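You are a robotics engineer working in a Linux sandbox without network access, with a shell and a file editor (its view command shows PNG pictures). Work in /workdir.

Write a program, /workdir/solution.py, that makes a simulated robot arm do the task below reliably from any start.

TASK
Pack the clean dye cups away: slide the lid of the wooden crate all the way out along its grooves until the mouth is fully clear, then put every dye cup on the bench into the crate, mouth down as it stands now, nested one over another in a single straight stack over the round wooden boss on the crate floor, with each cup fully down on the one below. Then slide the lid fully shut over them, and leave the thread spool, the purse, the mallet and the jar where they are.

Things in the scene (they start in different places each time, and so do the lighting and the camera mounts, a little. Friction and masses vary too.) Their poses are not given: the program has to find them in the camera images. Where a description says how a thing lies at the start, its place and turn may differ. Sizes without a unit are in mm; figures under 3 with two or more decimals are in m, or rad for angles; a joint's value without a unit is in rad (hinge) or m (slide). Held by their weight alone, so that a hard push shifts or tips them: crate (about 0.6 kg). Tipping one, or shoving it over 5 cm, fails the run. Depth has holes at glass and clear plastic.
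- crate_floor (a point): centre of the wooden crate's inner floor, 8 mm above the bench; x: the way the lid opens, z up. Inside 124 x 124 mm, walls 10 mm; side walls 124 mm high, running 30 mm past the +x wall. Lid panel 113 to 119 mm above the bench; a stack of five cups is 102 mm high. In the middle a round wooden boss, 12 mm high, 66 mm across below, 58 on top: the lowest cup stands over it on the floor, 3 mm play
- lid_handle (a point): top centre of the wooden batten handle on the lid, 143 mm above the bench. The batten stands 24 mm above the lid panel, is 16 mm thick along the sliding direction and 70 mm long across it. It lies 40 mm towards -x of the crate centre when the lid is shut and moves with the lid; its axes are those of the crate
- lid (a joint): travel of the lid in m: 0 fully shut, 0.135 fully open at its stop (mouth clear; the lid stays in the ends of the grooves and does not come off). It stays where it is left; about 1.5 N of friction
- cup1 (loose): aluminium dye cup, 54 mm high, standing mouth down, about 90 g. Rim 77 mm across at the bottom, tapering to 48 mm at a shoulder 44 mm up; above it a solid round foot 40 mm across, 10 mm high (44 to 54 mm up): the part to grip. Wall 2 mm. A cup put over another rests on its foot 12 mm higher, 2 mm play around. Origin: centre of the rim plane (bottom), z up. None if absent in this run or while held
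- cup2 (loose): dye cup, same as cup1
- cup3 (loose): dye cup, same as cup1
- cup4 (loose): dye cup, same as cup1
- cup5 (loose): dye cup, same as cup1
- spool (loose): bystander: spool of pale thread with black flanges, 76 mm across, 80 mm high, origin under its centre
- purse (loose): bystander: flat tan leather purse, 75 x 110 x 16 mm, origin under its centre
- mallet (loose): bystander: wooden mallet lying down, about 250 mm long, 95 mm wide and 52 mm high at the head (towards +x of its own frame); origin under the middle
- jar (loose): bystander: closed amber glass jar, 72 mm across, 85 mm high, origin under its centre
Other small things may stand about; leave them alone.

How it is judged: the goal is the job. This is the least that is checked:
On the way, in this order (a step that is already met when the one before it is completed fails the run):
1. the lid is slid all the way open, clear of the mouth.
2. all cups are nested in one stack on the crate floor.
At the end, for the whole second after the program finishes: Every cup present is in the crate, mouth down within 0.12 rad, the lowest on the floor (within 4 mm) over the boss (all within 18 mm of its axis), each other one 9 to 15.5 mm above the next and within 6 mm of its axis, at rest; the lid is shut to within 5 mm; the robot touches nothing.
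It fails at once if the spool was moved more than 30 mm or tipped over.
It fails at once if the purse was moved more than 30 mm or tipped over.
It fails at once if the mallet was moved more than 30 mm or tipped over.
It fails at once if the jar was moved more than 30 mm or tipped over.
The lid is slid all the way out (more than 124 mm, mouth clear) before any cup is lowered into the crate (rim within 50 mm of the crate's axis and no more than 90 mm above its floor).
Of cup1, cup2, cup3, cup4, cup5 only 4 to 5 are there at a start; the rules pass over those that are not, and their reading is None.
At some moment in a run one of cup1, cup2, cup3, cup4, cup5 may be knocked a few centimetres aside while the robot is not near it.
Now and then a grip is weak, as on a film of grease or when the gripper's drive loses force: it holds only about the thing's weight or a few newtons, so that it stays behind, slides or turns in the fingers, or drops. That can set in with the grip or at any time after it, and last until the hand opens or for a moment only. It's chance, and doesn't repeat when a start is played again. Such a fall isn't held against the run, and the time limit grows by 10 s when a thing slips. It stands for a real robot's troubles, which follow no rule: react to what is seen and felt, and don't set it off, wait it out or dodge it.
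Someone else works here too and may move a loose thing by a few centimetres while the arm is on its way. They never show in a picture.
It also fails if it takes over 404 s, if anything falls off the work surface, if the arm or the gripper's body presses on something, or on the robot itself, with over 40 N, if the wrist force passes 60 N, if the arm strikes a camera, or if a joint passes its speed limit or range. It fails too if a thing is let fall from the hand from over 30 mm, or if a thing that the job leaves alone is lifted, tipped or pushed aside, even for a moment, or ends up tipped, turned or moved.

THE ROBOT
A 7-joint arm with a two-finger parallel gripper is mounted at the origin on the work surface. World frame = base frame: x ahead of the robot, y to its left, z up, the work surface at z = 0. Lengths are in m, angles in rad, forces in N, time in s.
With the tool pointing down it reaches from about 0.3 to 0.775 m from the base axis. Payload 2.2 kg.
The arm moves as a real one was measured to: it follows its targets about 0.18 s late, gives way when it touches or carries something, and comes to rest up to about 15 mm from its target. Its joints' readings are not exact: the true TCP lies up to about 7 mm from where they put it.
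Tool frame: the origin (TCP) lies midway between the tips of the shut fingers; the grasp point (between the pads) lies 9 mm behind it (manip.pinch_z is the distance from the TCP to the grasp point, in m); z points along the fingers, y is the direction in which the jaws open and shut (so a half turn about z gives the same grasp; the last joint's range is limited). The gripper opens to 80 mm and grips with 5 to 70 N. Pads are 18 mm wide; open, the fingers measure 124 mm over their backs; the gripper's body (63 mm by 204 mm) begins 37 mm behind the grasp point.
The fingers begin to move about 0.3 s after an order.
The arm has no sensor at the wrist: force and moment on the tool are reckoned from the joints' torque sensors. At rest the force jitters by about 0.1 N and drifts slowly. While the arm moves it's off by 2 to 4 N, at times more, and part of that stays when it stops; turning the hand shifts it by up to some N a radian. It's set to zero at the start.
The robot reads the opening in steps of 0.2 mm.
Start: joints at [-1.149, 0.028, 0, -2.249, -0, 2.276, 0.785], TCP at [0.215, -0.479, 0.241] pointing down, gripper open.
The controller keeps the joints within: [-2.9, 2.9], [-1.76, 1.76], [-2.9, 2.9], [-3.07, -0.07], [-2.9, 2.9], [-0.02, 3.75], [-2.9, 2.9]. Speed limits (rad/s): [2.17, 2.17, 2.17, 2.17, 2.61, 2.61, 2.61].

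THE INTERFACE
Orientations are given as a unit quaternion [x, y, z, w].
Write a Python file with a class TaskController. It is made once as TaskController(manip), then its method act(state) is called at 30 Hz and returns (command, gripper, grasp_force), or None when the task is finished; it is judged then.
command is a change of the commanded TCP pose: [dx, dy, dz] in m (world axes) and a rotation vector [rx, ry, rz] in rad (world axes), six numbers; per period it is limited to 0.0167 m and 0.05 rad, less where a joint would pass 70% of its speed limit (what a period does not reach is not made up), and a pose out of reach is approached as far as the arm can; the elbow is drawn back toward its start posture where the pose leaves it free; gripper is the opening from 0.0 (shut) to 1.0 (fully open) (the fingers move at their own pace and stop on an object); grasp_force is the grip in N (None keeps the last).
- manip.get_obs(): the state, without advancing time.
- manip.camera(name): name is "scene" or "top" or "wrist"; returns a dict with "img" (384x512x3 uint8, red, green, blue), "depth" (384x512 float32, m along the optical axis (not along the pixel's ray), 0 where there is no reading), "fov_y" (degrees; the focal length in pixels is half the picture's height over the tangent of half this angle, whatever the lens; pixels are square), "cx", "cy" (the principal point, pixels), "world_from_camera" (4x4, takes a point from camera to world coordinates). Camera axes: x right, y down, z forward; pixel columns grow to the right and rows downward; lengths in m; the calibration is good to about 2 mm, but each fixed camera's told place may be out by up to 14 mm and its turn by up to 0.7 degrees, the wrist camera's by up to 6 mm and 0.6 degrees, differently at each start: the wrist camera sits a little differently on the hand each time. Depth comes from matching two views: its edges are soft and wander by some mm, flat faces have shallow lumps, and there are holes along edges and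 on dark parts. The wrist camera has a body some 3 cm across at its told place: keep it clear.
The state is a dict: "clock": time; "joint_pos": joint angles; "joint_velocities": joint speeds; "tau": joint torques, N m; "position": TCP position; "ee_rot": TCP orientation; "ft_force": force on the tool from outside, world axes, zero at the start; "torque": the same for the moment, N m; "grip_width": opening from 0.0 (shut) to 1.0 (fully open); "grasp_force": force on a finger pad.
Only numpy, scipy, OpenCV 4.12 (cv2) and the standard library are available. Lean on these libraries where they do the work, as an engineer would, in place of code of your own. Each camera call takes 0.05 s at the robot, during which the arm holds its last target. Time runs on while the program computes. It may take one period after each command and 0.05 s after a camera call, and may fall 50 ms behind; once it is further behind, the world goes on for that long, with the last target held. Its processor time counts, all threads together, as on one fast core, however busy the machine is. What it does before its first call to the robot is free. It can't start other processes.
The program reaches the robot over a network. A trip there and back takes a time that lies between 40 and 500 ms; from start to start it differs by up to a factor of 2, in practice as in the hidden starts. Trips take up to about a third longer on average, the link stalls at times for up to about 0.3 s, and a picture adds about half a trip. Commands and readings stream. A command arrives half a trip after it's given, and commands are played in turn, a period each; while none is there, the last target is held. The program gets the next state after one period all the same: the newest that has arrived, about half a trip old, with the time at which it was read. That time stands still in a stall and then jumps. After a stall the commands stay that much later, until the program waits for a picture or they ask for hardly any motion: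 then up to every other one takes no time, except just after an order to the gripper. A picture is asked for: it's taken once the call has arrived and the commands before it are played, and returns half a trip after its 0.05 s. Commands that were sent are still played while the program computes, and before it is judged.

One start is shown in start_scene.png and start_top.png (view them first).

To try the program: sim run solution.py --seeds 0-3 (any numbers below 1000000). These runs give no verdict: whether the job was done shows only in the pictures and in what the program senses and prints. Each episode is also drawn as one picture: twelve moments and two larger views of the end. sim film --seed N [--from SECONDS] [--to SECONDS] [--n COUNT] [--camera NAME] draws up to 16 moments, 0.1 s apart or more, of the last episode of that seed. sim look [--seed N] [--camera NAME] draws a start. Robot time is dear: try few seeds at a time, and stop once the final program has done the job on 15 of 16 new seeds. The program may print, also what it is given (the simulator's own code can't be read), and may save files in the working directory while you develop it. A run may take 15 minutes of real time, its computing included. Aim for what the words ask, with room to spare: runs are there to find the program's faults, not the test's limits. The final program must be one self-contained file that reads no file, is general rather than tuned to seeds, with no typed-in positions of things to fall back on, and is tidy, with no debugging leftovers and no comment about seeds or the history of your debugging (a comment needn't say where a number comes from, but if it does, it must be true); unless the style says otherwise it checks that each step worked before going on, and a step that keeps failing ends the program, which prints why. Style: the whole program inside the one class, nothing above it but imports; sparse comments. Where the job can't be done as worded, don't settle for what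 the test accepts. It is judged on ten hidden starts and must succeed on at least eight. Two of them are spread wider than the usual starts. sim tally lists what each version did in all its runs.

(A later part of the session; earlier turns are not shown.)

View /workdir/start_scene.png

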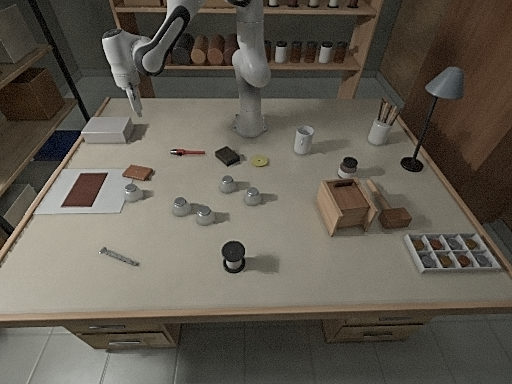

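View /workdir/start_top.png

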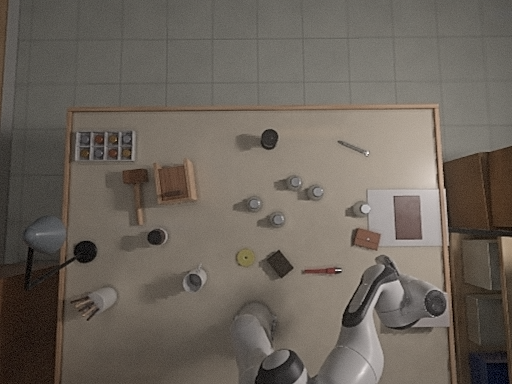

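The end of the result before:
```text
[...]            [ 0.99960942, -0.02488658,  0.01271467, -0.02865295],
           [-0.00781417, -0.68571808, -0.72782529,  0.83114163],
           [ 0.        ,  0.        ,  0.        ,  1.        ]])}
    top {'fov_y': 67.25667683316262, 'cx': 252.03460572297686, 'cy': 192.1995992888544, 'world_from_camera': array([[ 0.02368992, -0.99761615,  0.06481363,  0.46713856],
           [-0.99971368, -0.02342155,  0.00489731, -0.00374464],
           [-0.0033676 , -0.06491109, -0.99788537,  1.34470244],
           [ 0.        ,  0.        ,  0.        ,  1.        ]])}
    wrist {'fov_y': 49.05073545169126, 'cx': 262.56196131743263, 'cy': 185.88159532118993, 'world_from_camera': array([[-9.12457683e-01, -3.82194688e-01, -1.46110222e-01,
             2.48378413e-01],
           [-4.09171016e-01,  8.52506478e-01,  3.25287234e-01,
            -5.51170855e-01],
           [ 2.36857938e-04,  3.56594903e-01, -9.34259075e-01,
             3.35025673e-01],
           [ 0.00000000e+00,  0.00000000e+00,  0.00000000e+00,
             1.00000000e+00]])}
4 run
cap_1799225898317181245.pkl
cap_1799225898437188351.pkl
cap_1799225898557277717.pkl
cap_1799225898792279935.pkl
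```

```bash
cd /workdir; cat > dev/u.py <<'E'
import numpy as np, cv2, pickle, glob
from scipy.spatial.transform import Rotation as R
np.set_printoptions(precision=4,suppress=True,linewidth=160)
def cloud(c):
    d=c['depth'];h,w=d.shape;f=h/2/np.tan(np.radians(c['fov_y'])/2)
    u,v=np.meshgrid(np.arange(w),np.arange(h))
    P=np.stack([(u-c['cx'])/f*d,(v-c['cy'])/f*d,d],-1)
    T=c['world_from_camera'];return P@T[:3,:3].T+T[:3,3]
def hm(c,lo=-.02,hi=.16):
    P=cloud(c);z=np.clip((P[...,2]-lo)/(hi-lo),0,1)
    im=cv2.applyColorMap((z*255).astype(np.uint8),cv2.COLORMAP_TURBO);im[c['depth']==0]=0
    return im
E
cat > dev/v1.py <<'E'
from u import *
fs=sorted(glob.glob('../data/cap*'))
rows=[]
for f in fs[:2]:
    d=pickle.load(open(f,'rb'))
    r=[]
    for k,(y0,x0) in (('top',(110,110)),('scene',(130,110))):
        c=d[k]; w=300
        r.append(np.vstack([cv2.resize(x[y0:y0+170,x0:x0+w],None,fx=3,fy=3,interpolation=cv2.INTER_NEAREST) for x in (c['img'][...,::-1],hm(c))]))
    rows.append(np.hstack(r))
    st=d['st'];T=np.eye(4);T[:3,:3]=R.from_quat(st['ee_rot']).as_matrix();T[:3,3]=st['position']
    print(np.linalg.inv(T)@d['wrist']['world_from_camera'], T)
cv2.imwrite('a.png',rows[0])
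cv2.imwrite('b.png',np.hstack([d['wrist']['img'][...,::-1],hm(d['wrist'],-.01,.03)]))
E
cd dev; python3 v1.py
```

View /workdir/dev/a.png

View /workdir/dev/b.png

```text
[[-0.0003 -0.9337 -0.3582  0.0793]
 [ 1.     -0.0003  0.0001 -0.0009]
 [-0.0002 -0.3582  0.9337 -0.0928]
 [ 0.      0.      0.      1.    ]] [[ 0.4094 -0.9123  0.0007  0.2151]
 [-0.9123 -0.4094 -0.0015 -0.4793]
 [ 0.0017  0.     -1.      0.2421]
 [ 0.      0.      0.      1.    ]]
[[-0.0003 -0.9337 -0.3581  0.0793]
 [ 1.     -0.0003  0.0001 -0.001 ]
 [-0.0002 -0.3581  0.9337 -0.0928]
 [ 0.      0.      0.      1.    ]] [[ 0.4094 -0.9124  0.0007  0.2151]
 [-0.9124 -0.4094 -0.0015 -0.4793]
 [ 0.0017 -0.     -1.      0.2421]
 [ 0.      0.      0.      1.    ]]
```

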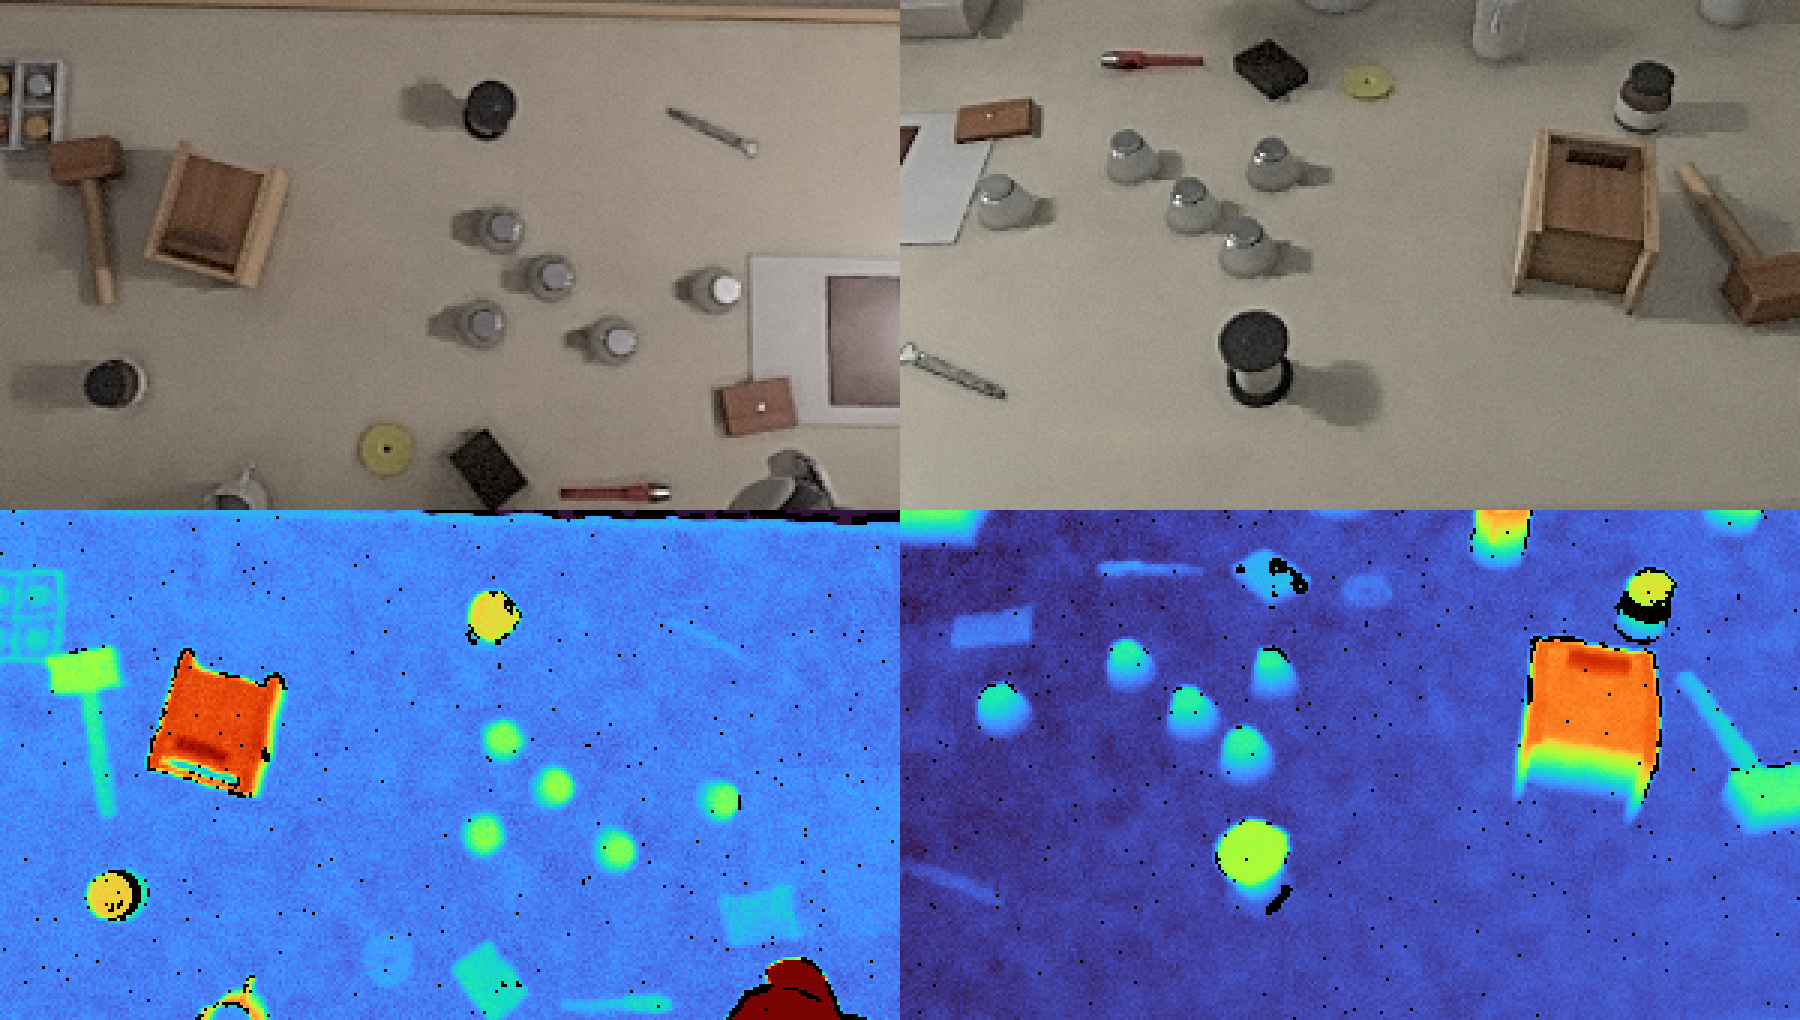

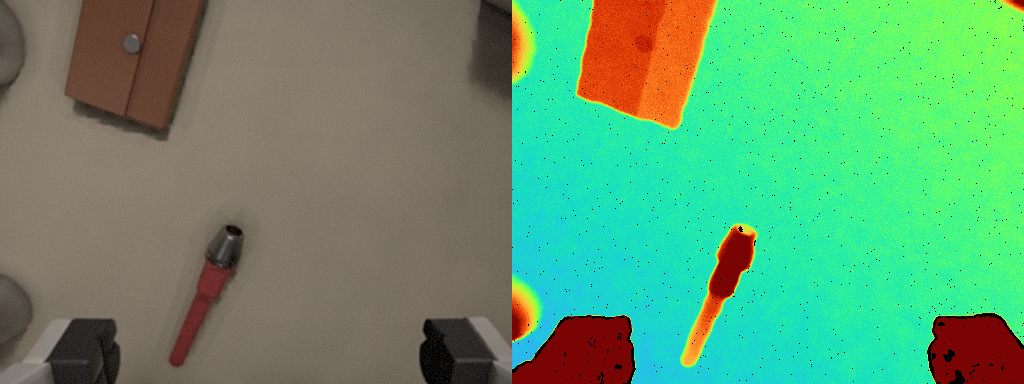

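```bash
cd /workdir/dev; cat > v2.py <<'E'
from u import *
from scipy import ndimage as ni
for f in sorted(glob.glob('../data/cap*')):
    d=pickle.load(open(f,'rb'));c=d['top'];P=cloud(c);ok=c['depth']>0
    m=ok&(P[...,0]>.1)&(P[...,0]<.85)&(abs(P[...,1])<.7)
    Q=P[m];w=abs(Q[:,2]-np.median(Q[:,2]))<.02
    for t in(.01,.006,.004):
        A=np.c_[Q[:,:2],np.ones(len(Q))];k=np.linalg.lstsq(A[w],Q[w,2],rcond=None)[0];w=abs(A@k-Q[:,2])<t
    print(f,k,np.std((A@k-Q[:,2])[w]))
    H=P[...,2]-P[...,:2]@k[:2]-k[2]
    l,n=ni.label(m&(H>.03))
    for i in range(1,n+1):
        s=l==i
        if s.sum()>20: print('  ',s.sum(),P[s].mean(0)[:2],np.percentile(H[s],[50,95]))
E
python3 v2.py
```

```text
../data/cap_1799225898317181245.pkl [0.0044 0.0017 0.0071] 0.002068009294263863
   197 [ 0.791  -0.1062] [0.0779 0.0831]
   393 [0.6877 0.4968] [0.0511 0.0581]
   1368 [0.6135 0.2841] [0.1188 0.132 ]
   117 [ 0.6111 -0.128 ] [0.0468 0.0551]
   112 [ 0.5411 -0.2072] [0.0497 0.0592]
   104 [ 0.5234 -0.4594] [0.0459 0.0547]
   122 [ 0.4669 -0.1004] [0.0473 0.0562]
   1212 [0.4122 0.6226] [0.4583 0.4955]
   117 [ 0.4462 -0.3002] [0.0463 0.0549]
   170 [0.3737 0.4373] [0.0828 0.0878]
   6868 [ 0.1997 -0.3129] [0.5404 0.69  ]
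   27 [ 0.256  -0.0819] [0.0317 0.0344]
   106 [0.2219 0.2352] [0.0751 0.1014]
   29 [ 0.2176 -0.1132] [0.0317 0.035 ]
   141 [0.1737 0.2745] [0.0753 0.1042]
   494 [0.128 0.649] [0.11   0.1535]
   368 [0.1148 0.0311] [0.3652 0.3823]
   1223 [ 0.1309 -0.0528] [0.6759 0.6944]
../data/cap_1799225898437188351.pkl [-0.0031 -0.0085  0.0082] 0.002074558020505908
   224 [ 0.752  -0.1312] [0.079  0.0846]
   1812 [0.5965 0.3375] [0.1166 0.1272]
   112 [ 0.5935 -0.1916] [0.0489 0.0555]
   117 [ 0.5177 -0.0866] [0.0495 0.0577]
   116 [ 0.4983 -0.2642] [0.0492 0.0572]
   1084 [0.4035 0.6132] [0.4593 0.4951]
   117 [ 0.4427 -0.4521] [0.0494 0.0561]
   169 [0.41   0.4313] [0.0845 0.0893]
   125 [ 0.3832 -0.2203] [0.0512 0.0586]
   41 [0.3304 0.6814] [0.4253 0.4465]
   6998 [ 0.1927 -0.3227] [0.5385 0.6917]
   274 [0.1818 0.2446] [0.0738 0.104 ]
   367 [0.122  0.6387] [0.1084 0.1445]
   253 [0.1116 0.0227] [0.3611 0.377 ]
   1274 [ 0.1236 -0.0613] [0.6784 0.6958]
../data/cap_1799225898557277717.pkl [-0.0034  0.0097 -0.0083] 0.00208435917242473
   175 [0.8149 0.2792] [0.056  0.0741]
   245 [ 0.7713 -0.0598] [0.0792 0.0844]
   113 [ 0.671  -0.1328] [0.0466 0.0573]
   373 [0.6339 0.5061] [0.0509 0.058 ]
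   109 [ 0.5729 -0.3676] [0.0473 0.0582]
   1417 [0.4428 0.3227] [0.1191 0.1312]
   133 [0.4977 0.0224] [0.0486 0.0563]
   1168 [0.3901 0.6379] [0.4607 0.4969]
   123 [ 0.3955 -0.333 ] [0.0485 0.0578]
   177 [0.3134 0.4838] [0.0839 0.0886]
   6784 [ 0.1833 -0.3056] [0.5396 0.6925]
   23 [ 0.2488 -0.0778] [0.0324 0.0365]
   260 [0.1725 0.2744] [0.075  0.1021]
   23 [ 0.1893 -0.1047] [0.0318 0.0356]
   255 [0.1168 0.664 ] [0.102  0.1264]
   109 [0.1053 0.0445] [0.3529 0.3669]
   968 [ 0.1181 -0.0442] [0.6784 0.6971]
../data/cap_1799225898792279935.pkl [-0.0028  0.0015  0.005 ] 0.002059948444472569
   240 [ 0.7959 -0.0826] [0.0769 0.0814]
   1360 [0.6437 0.1215] [0.1186 0.1325]
   375 [0.7123 0.457 ] [0.0503 0.0573]
   116 [ 0.6101 -0.0244] [0.0482 0.0573]
   127 [ 0.5932 -0.2504] [0.0477 0.0574]
   107 [ 0.5902 -0.1281] [0.0473 0.0565]
   125 [ 0.4578 -0.1565] [0.0468 0.0555]
   123 [ 0.4562 -0.2655] [0.0494 0.0568]
   1297 [0.4123 0.6262] [0.4568 0.4958]
   175 [0.4032 0.4738] [0.0834 0.0881]
   28 [ 0.2819 -0.1115] [0.0314 0.0346]
   7181 [ 0.2017 -0.3194] [0.5368 0.6806]
   301 [0.1936 0.2588] [0.0764 0.1046]
   26 [ 0.2306 -0.0993] [0.032  0.0366]
   529 [0.1292 0.651 ] [0.1088 0.1553]
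   378 [0.1144 0.0325] [0.3646 0.3843]
   992 [ 0.137 -0.051] [0.671  0.6917]
```

```bash
cd /workdir; cat > dev/ex1.py <<'E'
import numpy as np, pickle, time
from scipy import ndimage as ni
from scipy.spatial.transform import Rotation as R
def cloud(c):
    d=c['depth'];h,w=d.shape;f=h/2/np.tan(np.radians(c['fov_y'])/2)
    u,v=np.meshgrid(np.arange(w),np.arange(h))
    P=np.stack([(u-c['cx'])/f*d,(v-c['cy'])/f*d,d],-1)
    T=c['world_from_camera'];return P@T[:3,:3].T+T[:3,3]
class TaskController:
    def __init__(s, m): s.m=m; s.g=s.run(); s.log=[]; s.pics=[]; s.grip=1.
    def act(s, st):
        s.st=st
        c=next(s.g,None)
        if c is None:
            pickle.dump((s.log,s.pics),open('data/ex1.pkl','wb')); return None
        s.log.append((st,s.p.copy(),s.r.as_quat()))
        return c,s.grip,20
    def wait(s,t):
        for i in range(int(t*30)): yield np.zeros(6)
    def go(s,p,yaw,v=.25):
        r=R.from_euler('z',yaw)*R.from_euler('x',np.pi)
        dp=np.array(p)-s.p; dr=(r*s.r.inv()).as_rotvec()
        n=int(30*max(.4,1.5*np.linalg.norm(dp)/v,1.5*np.linalg.norm(dr)/.9))
        t=np.linspace(0,1,n+1);k=np.diff(3*t*t-2*t**3)
        for a in k:
            s.p=s.p+a*dp; s.r=R.from_rotvec(a*dr)*s.r
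            yield np.r_[a*dp,a*dr]
    def pic(s,n):
        c=s.m.camera('wrist');c['st']=s.m.get_obs();c['n']=n;s.pics.append(c)
        print(n,c['st']['clock'],(c['st']['position']-s.p)*1000,(R.from_quat(c['st']['ee_rot'])*s.r.inv()).as_rotvec(),c['st']['ft_force'],c['st']['joint_pos'].round(2))
    def run(s):
        s.p=s.st['position'].copy();s.r=R.from_quat(s.st['ee_rot'])
        c=s.m.camera('top');P=cloud(c);s.pics.append(dict(c,n='top'))
        m=(c['depth']>0)&(P[...,0]>.3)&(P[...,0]<.85)&(abs(P[...,1])<.55)&(P[...,2]<.2)
        l,n=ni.label(m&(P[...,2]>.1));i=np.argmax(np.bincount(l.ravel())[1:])+1
        cr=P[l==i].mean(0)
        l,n=ni.label(m&(P[...,2]>.035));cups=[P[l==i].mean(0) for i in range(1,n+1) if 70<(l==i).sum()<150 and P[l==i][:,2].max()<.075]
        print(cr,cups)
        cu=cups[-1]
        for z,g in((.22,1),(.12,.75),(.075,.5),(.075,0)):
            s.grip=g
            yield from s.go([cu[0],cu[1],z],0);yield from s.wait(1.5);s.pic('cup')
        for dx in (.001,.001,.002,.002,-.002,-.002,-.002):
            yield from s.go(s.p+[dx,dx,dx],0);yield from s.wait(.8);print((s.st['position']-s.p)*1000)
        yield from s.go([cu[0],cu[1],.3],0)
        for p in ([cr[0]-.03,cr[1],.33],[cr[0]-.03,cr[1],.24],[cr[0]-.07,cr[1],.18]):
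            yield from s.go(p,0);yield from s.wait(1.5);s.pic('crate')
E
sim run dev/ex1.py --seeds 2
```

```text
seed 2: ran (33.95 s)
  peaks (forces smoothed over 0.04 s; joint_speed as a share of its limit): {'wrist_N': 1.93, 'joint_speed': 0.27}; upsets: ['cup1 was moved 19 mm at 5.1 s']
  printed:
    [0.61607599 0.285454   0.12952145] [array([ 0.60968858, -0.12739106,  0.05287133]), array([ 0.53872367, -0.20635303,  0.0539773 ]), array([ 0.52395637, -0.45845113,  0.05239863]), array([ 0.46850666, -0.09968019,  0.05355836]), array([ 0.44561349, -0.29815868,  0.05175619])]
    cup 4.3667 [-4.31636316  5.98384606  1.77838162] [ 0.00085129  0.00408265 -0.02762772] [1.73300701 0.12634854 1.79268504] [-0.72  0.07  0.14 -2.25 -0.02  2.32  0.24]
    cup 7.0333 [ 0.8695678   2.30601818 -3.69928465] [ 0.00725748  0.00911091 -0.01743401] [0.145866   1.18952605 1.13974035] [-0.65  0.29  0.07 -2.27 -0.03  2.55  0.24]
    cup 9.5 [-0.40169582  2.85088253 -0.7843015 ] [ 0.00428451  0.00912243 -0.01673088] [0.46422732 0.84681848 0.57691027] [-0.62  0.39  0.04 -2.27 -0.03  2.64  0.24]
    cup 11.9583 [-0.64728295  2.49144813 -0.84459986] [ 0.00088359  0.01133158 -0.01560143] [ 0.93933413 -0.1821469   0.50589106] [-0.61  0.39  0.03 -2.27 -0.03  2.64  0.24]
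    [-0.99403609  2.47950224 -1.85304193]
    [-1.37876529  2.43067474 -2.87173548]
    [-1.76332353  2.31135137 -4.21398251]
    [-1.62791325  1.83279856 -4.31747198]
    [-0.9105709   1.88058663 -2.34077734]
    [-0.09009078  2.08053911 -0.34812223]
    [0.7824115  2.36276771 1.65586591]
    crate 27.4083 [-1.34063476 -4.09965363 -1.73249105] [-0.01475876 -0.0144062   0.0046178 ] [-1.92379565 -1.07661711  0.06842052] [ 0.31  0.3   0.16 -1.65 -0.07  1.95  1.27]
    crate 30.0167 [ 3.94272029 -0.57385088 -2.83372108] [-0.02048771  0.0040469  -0.00281677] [-0.404707   -0.84516526  1.11789763] [ 0.39  0.41  0.08 -1.72 -0.06  2.12  1.27]
    crate 32.4833 [ 7.60938963  1.05325921 -2.49166641] [-0.01675553  0.00425901  0.01152228] [ 0.0492366   2.55776422 -1.29754893] [ 0.44  0.39  0.05 -1.91 -0.04  2.29  1.28]
seed 2 drawn, picture: /workdir/pics/film_5_2.png
1 run
```

```bash
cd /workdir/dev; cat > v3.py <<'E'
from u import *
log,pics=pickle.load(open('../data/ex1.pkl','rb'))
cv2.imwrite('a.png',np.vstack([np.hstack([c['img'][...,::-1] for c in pics[1:5]]),np.hstack([hm(c,-.01,.1) for c in pics[1:5]])]))
cv2.imwrite('b.png',np.vstack([np.hstack([c['img'][...,::-1] for c in pics[5:]]),np.hstack([hm(c,.1,.15) for c in pics[5:]])]))
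for i in list(range(0,len(log),8)):
    st,p,q=log[i];print(i,round(st['clock'],2),p,(st['position']-p)*1000,st['ft_force'].round(1),round(st['grip_width'],3))
E
python3 v3.py
```

View /workdir/dev/a.png

View /workdir/dev/b.png

View /workdir/pics/film_5_2.png

```text
0 0.0 [ 0.2153 -0.4792  0.2421] [-0.2104 -0.1653  0.0202] [0. 0. 0.] 1.0
8 0.67 [ 0.2305 -0.4672  0.2406] [-15.4378 -12.1233   1.4759] [ 0.3 -0.2 -0.1] 1.0
16 0.93 [ 0.2644 -0.4406  0.2374] [-49.0524 -38.6265   4.727 ] [-0.4 -1.  -0.5] 1.0
24 1.19 [ 0.3092 -0.4053  0.2331] [-79.0123 -66.6878   8.8172] [-1.1 -1.7  1.7] 1.0
32 1.47 [ 0.3574 -0.3675  0.2285] [-89.4894 -78.8799   8.5867] [-0.1 -1.9 -1.3] 1.0
40 1.73 [ 0.4013 -0.333   0.2242] [-88.6387 -78.6175   7.8963] [-0.3 -1.  -2.7] 1.0
48 2.0 [ 0.4333 -0.3079  0.2212] [-71.9321 -61.2199   9.2774] [-0.2  0.9 -0.1] 1.0
56 2.27 [ 0.4456 -0.2982  0.22  ] [-45.249  -30.9929   9.1475] [0.5 0.7 0.1] 1.0
64 2.53 [ 0.4456 -0.2982  0.22  ] [-18.4381  -2.4763   3.9919] [-0.2  2.6 -2.2] 1.0
72 2.8 [ 0.4456 -0.2982  0.22  ] [-4.868   7.5603  2.1308] [1.  1.4 0.7] 1.0
80 3.06 [ 0.4456 -0.2982  0.22  ] [-3.9887  6.8578  1.9176] [-0.5  0.5 -1.2] 1.0
88 3.33 [ 0.4456 -0.2982  0.22  ] [-4.2249  6.2773  1.94  ] [ 0.7  0.3 -0.3] 1.0
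96 3.6 [ 0.4456 -0.2982  0.22  ] [-4.1935  6.2834  1.8789] [ 1.4 -0.   0.4] 1.0
104 4.42 [ 0.4456 -0.2982  0.2126] [-4.3     5.9961  9.1876] [1.8 0.3 2.1] 1.0
112 4.7 [ 0.4456 -0.2982  0.1536] [-4.3097  5.9802 68.1728] [2.1 0.4 2.2] 1.0
120 4.97 [ 0.4456 -0.2982  0.12  ] [-3.0845  5.3328 97.5371] [0.2 1.  2. ] 1.0
128 5.23 [ 0.4456 -0.2982  0.12  ] [ 1.2312  2.8043 47.9499] [-0.9  1.1  1.1] 0.782
136 5.5 [ 0.4456 -0.2982  0.12  ] [ 0.5353  2.8857 -1.5122] [-0.7  0.7 -0.4] 0.749
144 5.77 [ 0.4456 -0.2982  0.12  ] [ 1.251   3.0112 -3.4309] [-0.4  0.6  1.7] 0.749
152 6.03 [ 0.4456 -0.2982  0.12  ] [ 1.2195  2.8568 -3.4943] [-0.6  1.4  1.8] 0.749
160 6.3 [ 0.4456 -0.2982  0.12  ] [ 1.0717  2.6291 -3.5688] [0.6 0.8 1.4] 0.749
168 7.12 [ 0.4456 -0.2982  0.1083] [0.8717 2.3092 7.9614] [0.2 1.1 1.1] 0.749
176 7.39 [ 0.4456 -0.2982  0.075 ] [ 0.8509  2.272  41.2965] [-0.2  1.4  1.1] 0.749
184 7.66 [ 0.4456 -0.2982  0.075 ] [ 1.6261  1.5992 38.9527] [ 0.1  0.3 -0.3] 0.749
192 7.93 [ 0.4456 -0.2982  0.075 ] [0.5012 2.7909 7.0803] [-0.1  0.   0.4] 0.515
200 8.2 [ 0.4456 -0.2982  0.075 ] [-0.3497  3.2077 -0.7553] [0.2 2.1 1.3] 0.5
208 8.46 [ 0.4456 -0.2982  0.075 ] [-0.1794  3.1613 -0.7137] [0.4 1.9 0.9] 0.5
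216 8.73 [ 0.4456 -0.2982  0.075 ] [-0.2607  3.044  -0.7395] [0.1 1.3 0.5] 0.5
224 9.57 [ 0.4456 -0.2982  0.075 ] [-0.3911  2.8558 -0.7795] [0.3 0.8 0.7] 0.5
232 9.83 [ 0.4456 -0.2982  0.075 ] [-0.4052  2.841  -0.7858] [0.3 0.8 0.8] 0.5
240 10.09 [ 0.4456 -0.2982  0.075 ] [-0.4425  2.7887 -0.7904] [0.4 0.8 0.4] 0.5
248 10.37 [ 0.4456 -0.2982  0.075 ] [-0.4767  2.7456 -0.8066] [0.4 0.5 0.1] 0.273
256 10.63 [ 0.4456 -0.2982  0.075 ] [-0.5104  2.6965 -0.8166] [ 0.3  0.4 -0.2] 0.009
264 10.89 [ 0.4456 -0.2982  0.075 ] [-0.5394  2.6436 -0.8205] [ 0.7  0.2 -0. ] 0.006
272 11.17 [ 0.4456 -0.2982  0.075 ] [-0.5782  2.5918 -0.8304] [0.8 0.1 0. ] 0.006
280 12.0 [ 0.4457 -0.2981  0.0751] [-0.714   2.4166 -0.917 ] [ 1.1 -0.2  0.5] 0.006
288 12.27 [ 0.4465 -0.2972  0.0759] [-1.5732  1.5611 -1.7743] [ 1.1 -0.2  0.5] 0.006
296 12.53 [ 0.4466 -0.2972  0.076 ] [-1.6098  1.5384 -1.8482] [ 1.2 -0.4  0.4] 0.006
304 12.8 [ 0.4466 -0.2972  0.076 ] [-1.0656  2.3623 -1.8467] [ 0.1 -0.5  0.3] 0.006
312 13.06 [ 0.4466 -0.2972  0.076 ] [-0.95    2.5503 -1.8533] [-0.1 -0.7  0.4] 0.006
320 13.33 [ 0.4471 -0.2967  0.0765] [-1.5296  1.929  -2.3594] [-0.6 -0.9  0.9] 0.006
328 13.59 [ 0.4476 -0.2962  0.077 ] [-2.0331  1.4218 -2.8613] [-0.8 -1.   0.8] 0.006
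336 13.86 [ 0.4476 -0.2962  0.077 ] [-1.785   1.8103 -2.8671] [ 0.5 -1.2  0.2] 0.006
344 14.13 [ 0.4476 -0.2962  0.077 ] [-1.3063  2.5289 -2.863 ] [ 0.2  0.  -0.8] 0.006
352 14.4 [ 0.4478 -0.296   0.0771] [-1.5323  2.2729 -3.0154] [ 0.4  0.3 -0.6] 0.006
360 14.67 [ 0.4495 -0.2943  0.0789] [-3.2552  0.5337 -4.7231] [ 0.6  0.6 -0.6] 0.006
368 14.93 [ 0.4496 -0.2942  0.079 ] [-3.3131  0.5145 -4.8665] [ 0.4  0.5 -0.9] 0.006
376 15.2 [ 0.4496 -0.2942  0.079 ] [-2.1502  2.0773 -4.6129] [-2.   1.1 -0.2] 0.006
384 15.46 [ 0.4496 -0.2942  0.079 ] [-1.6865  2.4248 -4.2098] [-0.4  1.8  0.2] 0.006
392 15.73 [ 0.4506 -0.2932  0.08  ] [-2.8139  1.2283 -5.21  ] [-0.7  1.9  0.6] 0.006
400 16.0 [ 0.4516 -0.2922  0.081 ] [-3.8079  0.239  -6.2117] [-0.9  2.3  0.7] 0.006
408 16.27 [ 0.4516 -0.2922  0.081 ] [-3.0088  0.8992 -5.6226] [ 0.7  0.8 -0.6] 0.006
416 16.52 [ 0.4516 -0.2922  0.081 ] [-1.6073  1.935  -4.3946] [ 1.   1.1 -0.9] 0.006
424 16.8 [ 0.4515 -0.2923  0.0809] [-1.4975  1.9506 -4.1697] [ 0.6  1.  -1. ] 0.006
432 17.07 [ 0.4498 -0.294   0.0791] [ 0.166   3.5994 -2.4708] [ 0.5  0.8 -1.1] 0.006
440 17.33 [ 0.4496 -0.2942  0.079 ] [ 0.2189  3.5951 -2.3223] [ 0.   1.3 -0.7] 0.006
448 17.59 [ 0.4496 -0.2942  0.079 ] [-0.673   2.2327 -2.3327] [ 0.9  0.7 -1.7] 0.006
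456 17.86 [ 0.4496 -0.2942  0.079 ] [-0.9097  1.8636 -2.3313] [ 0.7  0.9 -1.4] 0.006
464 18.13 [ 0.4486 -0.2952  0.078 ] [ 0.0942  2.8696 -1.332 ] [ 0.9  1.1 -1.3] 0.006
472 18.39 [ 0.4476 -0.2962  0.077 ] [ 1.0957  3.8708 -0.3314] [ 0.8  1.3 -1.1] 0.006
480 18.67 [ 0.4476 -0.2962  0.077 ] [ 0.6043  3.1345 -0.3412] [ 1.4  0.8 -1. ] 0.006
488 18.93 [ 0.4476 -0.2962  0.077 ] [-0.0774  2.0951 -0.3443] [ 0.8  2.6 -0.5] 0.006
496 19.2 [ 0.4475 -0.2963  0.0769] [ 0.0624  2.2262 -0.1943] [ 0.6  2.9 -0.6] 0.006
504 19.47 [ 0.4458 -0.298   0.0751] [1.7683 3.9386 1.5041] [ 0.9  3.  -0.6] 0.006
512 19.73 [ 0.4456 -0.2982  0.075 ] [1.8611 4.0016 1.6544] [ 0.8  2.6 -0.7] 0.006
520 20.0 [ 0.4456 -0.2982  0.075 ] [0.9782 2.6652 1.6482] [ 1.4  3.2 -2.2] 0.006
528 20.27 [ 0.4456 -0.2982  0.075 ] [0.7819 2.365  1.6547] [ 0.3  2.5 -2.5] 0.006
536 20.53 [ 0.4456 -0.2982  0.0887] [  0.7796   2.3655 -12.0177] [ 0.4  2.5 -2.5] 0.006
544 20.8 [ 0.4456 -0.2982  0.1384] [  0.7771   2.3629 -61.7441] [ 0.4  2.3 -2.4] 0.006
552 21.06 [ 0.4456 -0.2982  0.2043] [   1.974     1.54   -123.5241] [ 0.2  4.1 -3.6] 0.006
560 21.33 [ 0.4456 -0.2982  0.2648] [   4.062    -0.8547 -139.9195] [-1.3  0.8 -1.4] 0.006
568 21.6 [ 0.4456 -0.2982  0.2984] [   3.8865   -2.3158 -102.8372] [-0.1  0.4  0.5] 0.006
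576 21.86 [ 0.4469 -0.293   0.3003] [  0.195   -7.1836 -42.7195] [ 0.6 -1.2 -1.4] 0.006
584 22.13 [ 0.4521 -0.2713  0.3014] [ -6.7346 -28.4018  -6.2498] [0.4 2.3 1.5] 0.006
592 22.4 [ 0.4607 -0.2354  0.3032] [-14.4894 -61.4291  -5.2713] [ 0.2 -1.2 -0.2] 0.006
600 22.67 [ 0.4721 -0.1881  0.3057] [-16.4135 -91.5836  -7.5163] [-0.8 -0.2 -1.2] 0.006
608 22.93 [ 0.4855 -0.1322  0.3085] [ -16.3518 -113.1667   -7.269 ] [-0.2 -0.6  1.3] 0.006
616 23.2 [ 0.5004 -0.0707  0.3117] [ -18.4679 -126.1078   -7.4438] [-0.9  0.1  0.2] 0.006
624 23.47 [ 0.5158 -0.0064  0.315 ] [ -20.5373 -133.1722   -7.6551] [-0.7 -1.7 -0.3] 0.006
632 23.73 [0.5313 0.058  0.3183] [ -23.3466 -134.4935   -8.9934] [ 0.4 -0.6 -1.2] 0.006
640 24.0 [0.5461 0.1195 0.3215] [ -30.9686 -130.8781  -10.4967] [ 0.3  1.2 -0.9] 0.006
648 24.24 [0.5596 0.1754 0.3243] [ -36.3023 -128.0793   -5.8944] [-1.3  0.9 -0.2] 0.006
656 24.52 [0.571  0.2227 0.3268] [ -34.339  -108.7024   -4.7768] [-1.  -0.  -0.3] 0.006
664 24.8 [0.5796 0.2586 0.3286] [-30.7031 -94.2632  -4.6426] [-0.2 -1.4 -0.4] 0.006
672 25.07 [0.5848 0.2803 0.3297] [-24.8864 -67.3124  -3.1576] [-0.5  1.5 -1.4] 0.006
680 25.32 [0.5861 0.2855 0.33  ] [-17.4408 -34.3061  -1.8609] [ 0.2  0.4 -1.8] 0.006
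688 25.6 [0.5861 0.2855 0.33  ] [-9.8937 -9.3228 -1.123 ] [-0.8 -0.9  0.5] 0.006
696 25.86 [0.5861 0.2855 0.33  ] [-5.5703 -1.3652 -1.2257] [ 0.4  0.7 -0.5] 0.006
704 26.13 [0.5861 0.2855 0.33  ] [-3.5712 -2.3775 -0.9128] [1.5 0.1 0.1] 0.006
712 26.4 [0.5861 0.2855 0.33  ] [-2.9135 -2.7682 -1.0825] [-1.  -0.1 -0.8] 0.006
720 26.67 [0.5861 0.2855 0.33  ] [-2.3678 -3.2238 -1.3388] [-1.8 -2.1 -1. ] 0.006
728 27.54 [0.5861 0.2855 0.3091] [-1.3215 -4.0777 19.1608] [-1.9 -1.2  0.2] 0.006
736 27.8 [0.5861 0.2855 0.2483] [-1.2524 -4.1779 79.9912] [-1.6 -0.8  0.3] 0.006
744 28.07 [0.5861 0.2855 0.24  ] [-0.2532 -3.5795 76.8871] [0.7 2.  2.6] 0.006
752 28.34 [0.5861 0.2855 0.24  ] [ 2.9605 -1.1435 15.7168] [ 0.7  1.1 -1. ] 0.006
760 28.61 [0.5861 0.2855 0.24  ] [ 3.9931 -1.1572 -4.2388] [ 0.4  0.5 -0.4] 0.006
768 28.88 [0.5861 0.2855 0.24  ] [ 4.0747 -0.6983 -2.5489] [2.1 0.2 1.3] 0.006
776 29.14 [0.5861 0.2855 0.24  ] [ 4.0355 -0.7272 -2.7274] [ 1.6 -0.3  1. ] 0.006
784 29.4 [0.5861 0.2855 0.24  ] [ 4.0065 -0.7023 -2.8734] [ 0.7 -0.1  0.8] 0.006
792 30.24 [0.5564 0.2855 0.1956] [33.5912 -0.6129 41.6224] [-0.  -0.6  1.1] 0.006
800 30.52 [0.5461 0.2855 0.18  ] [43.832  -0.4089 56.8395] [ 0.6 -0.3  1.5] 0.006
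808 30.77 [0.5461 0.2855 0.18  ] [25.5161  3.1721 21.9583] [-0.5  1.2  0.4] 0.006
816 31.05 [0.5461 0.2855 0.18  ] [ 7.0814  2.9863 -6.9924] [ 0.7  0.9 -0.5] 0.006
824 31.32 [0.5461 0.2855 0.18  ] [ 8.3601  0.9827 -2.684 ] [ 0.6  1.6 -0.5] 0.006
832 31.58 [0.5461 0.2855 0.18  ] [ 7.8518  1.0472 -2.1791] [ 1.   2.2 -1.8] 0.006
840 31.84 [0.5461 0.2855 0.18  ] [ 7.6611  1.027  -2.4009] [ 0.9  2.9 -1.3] 0.006
```

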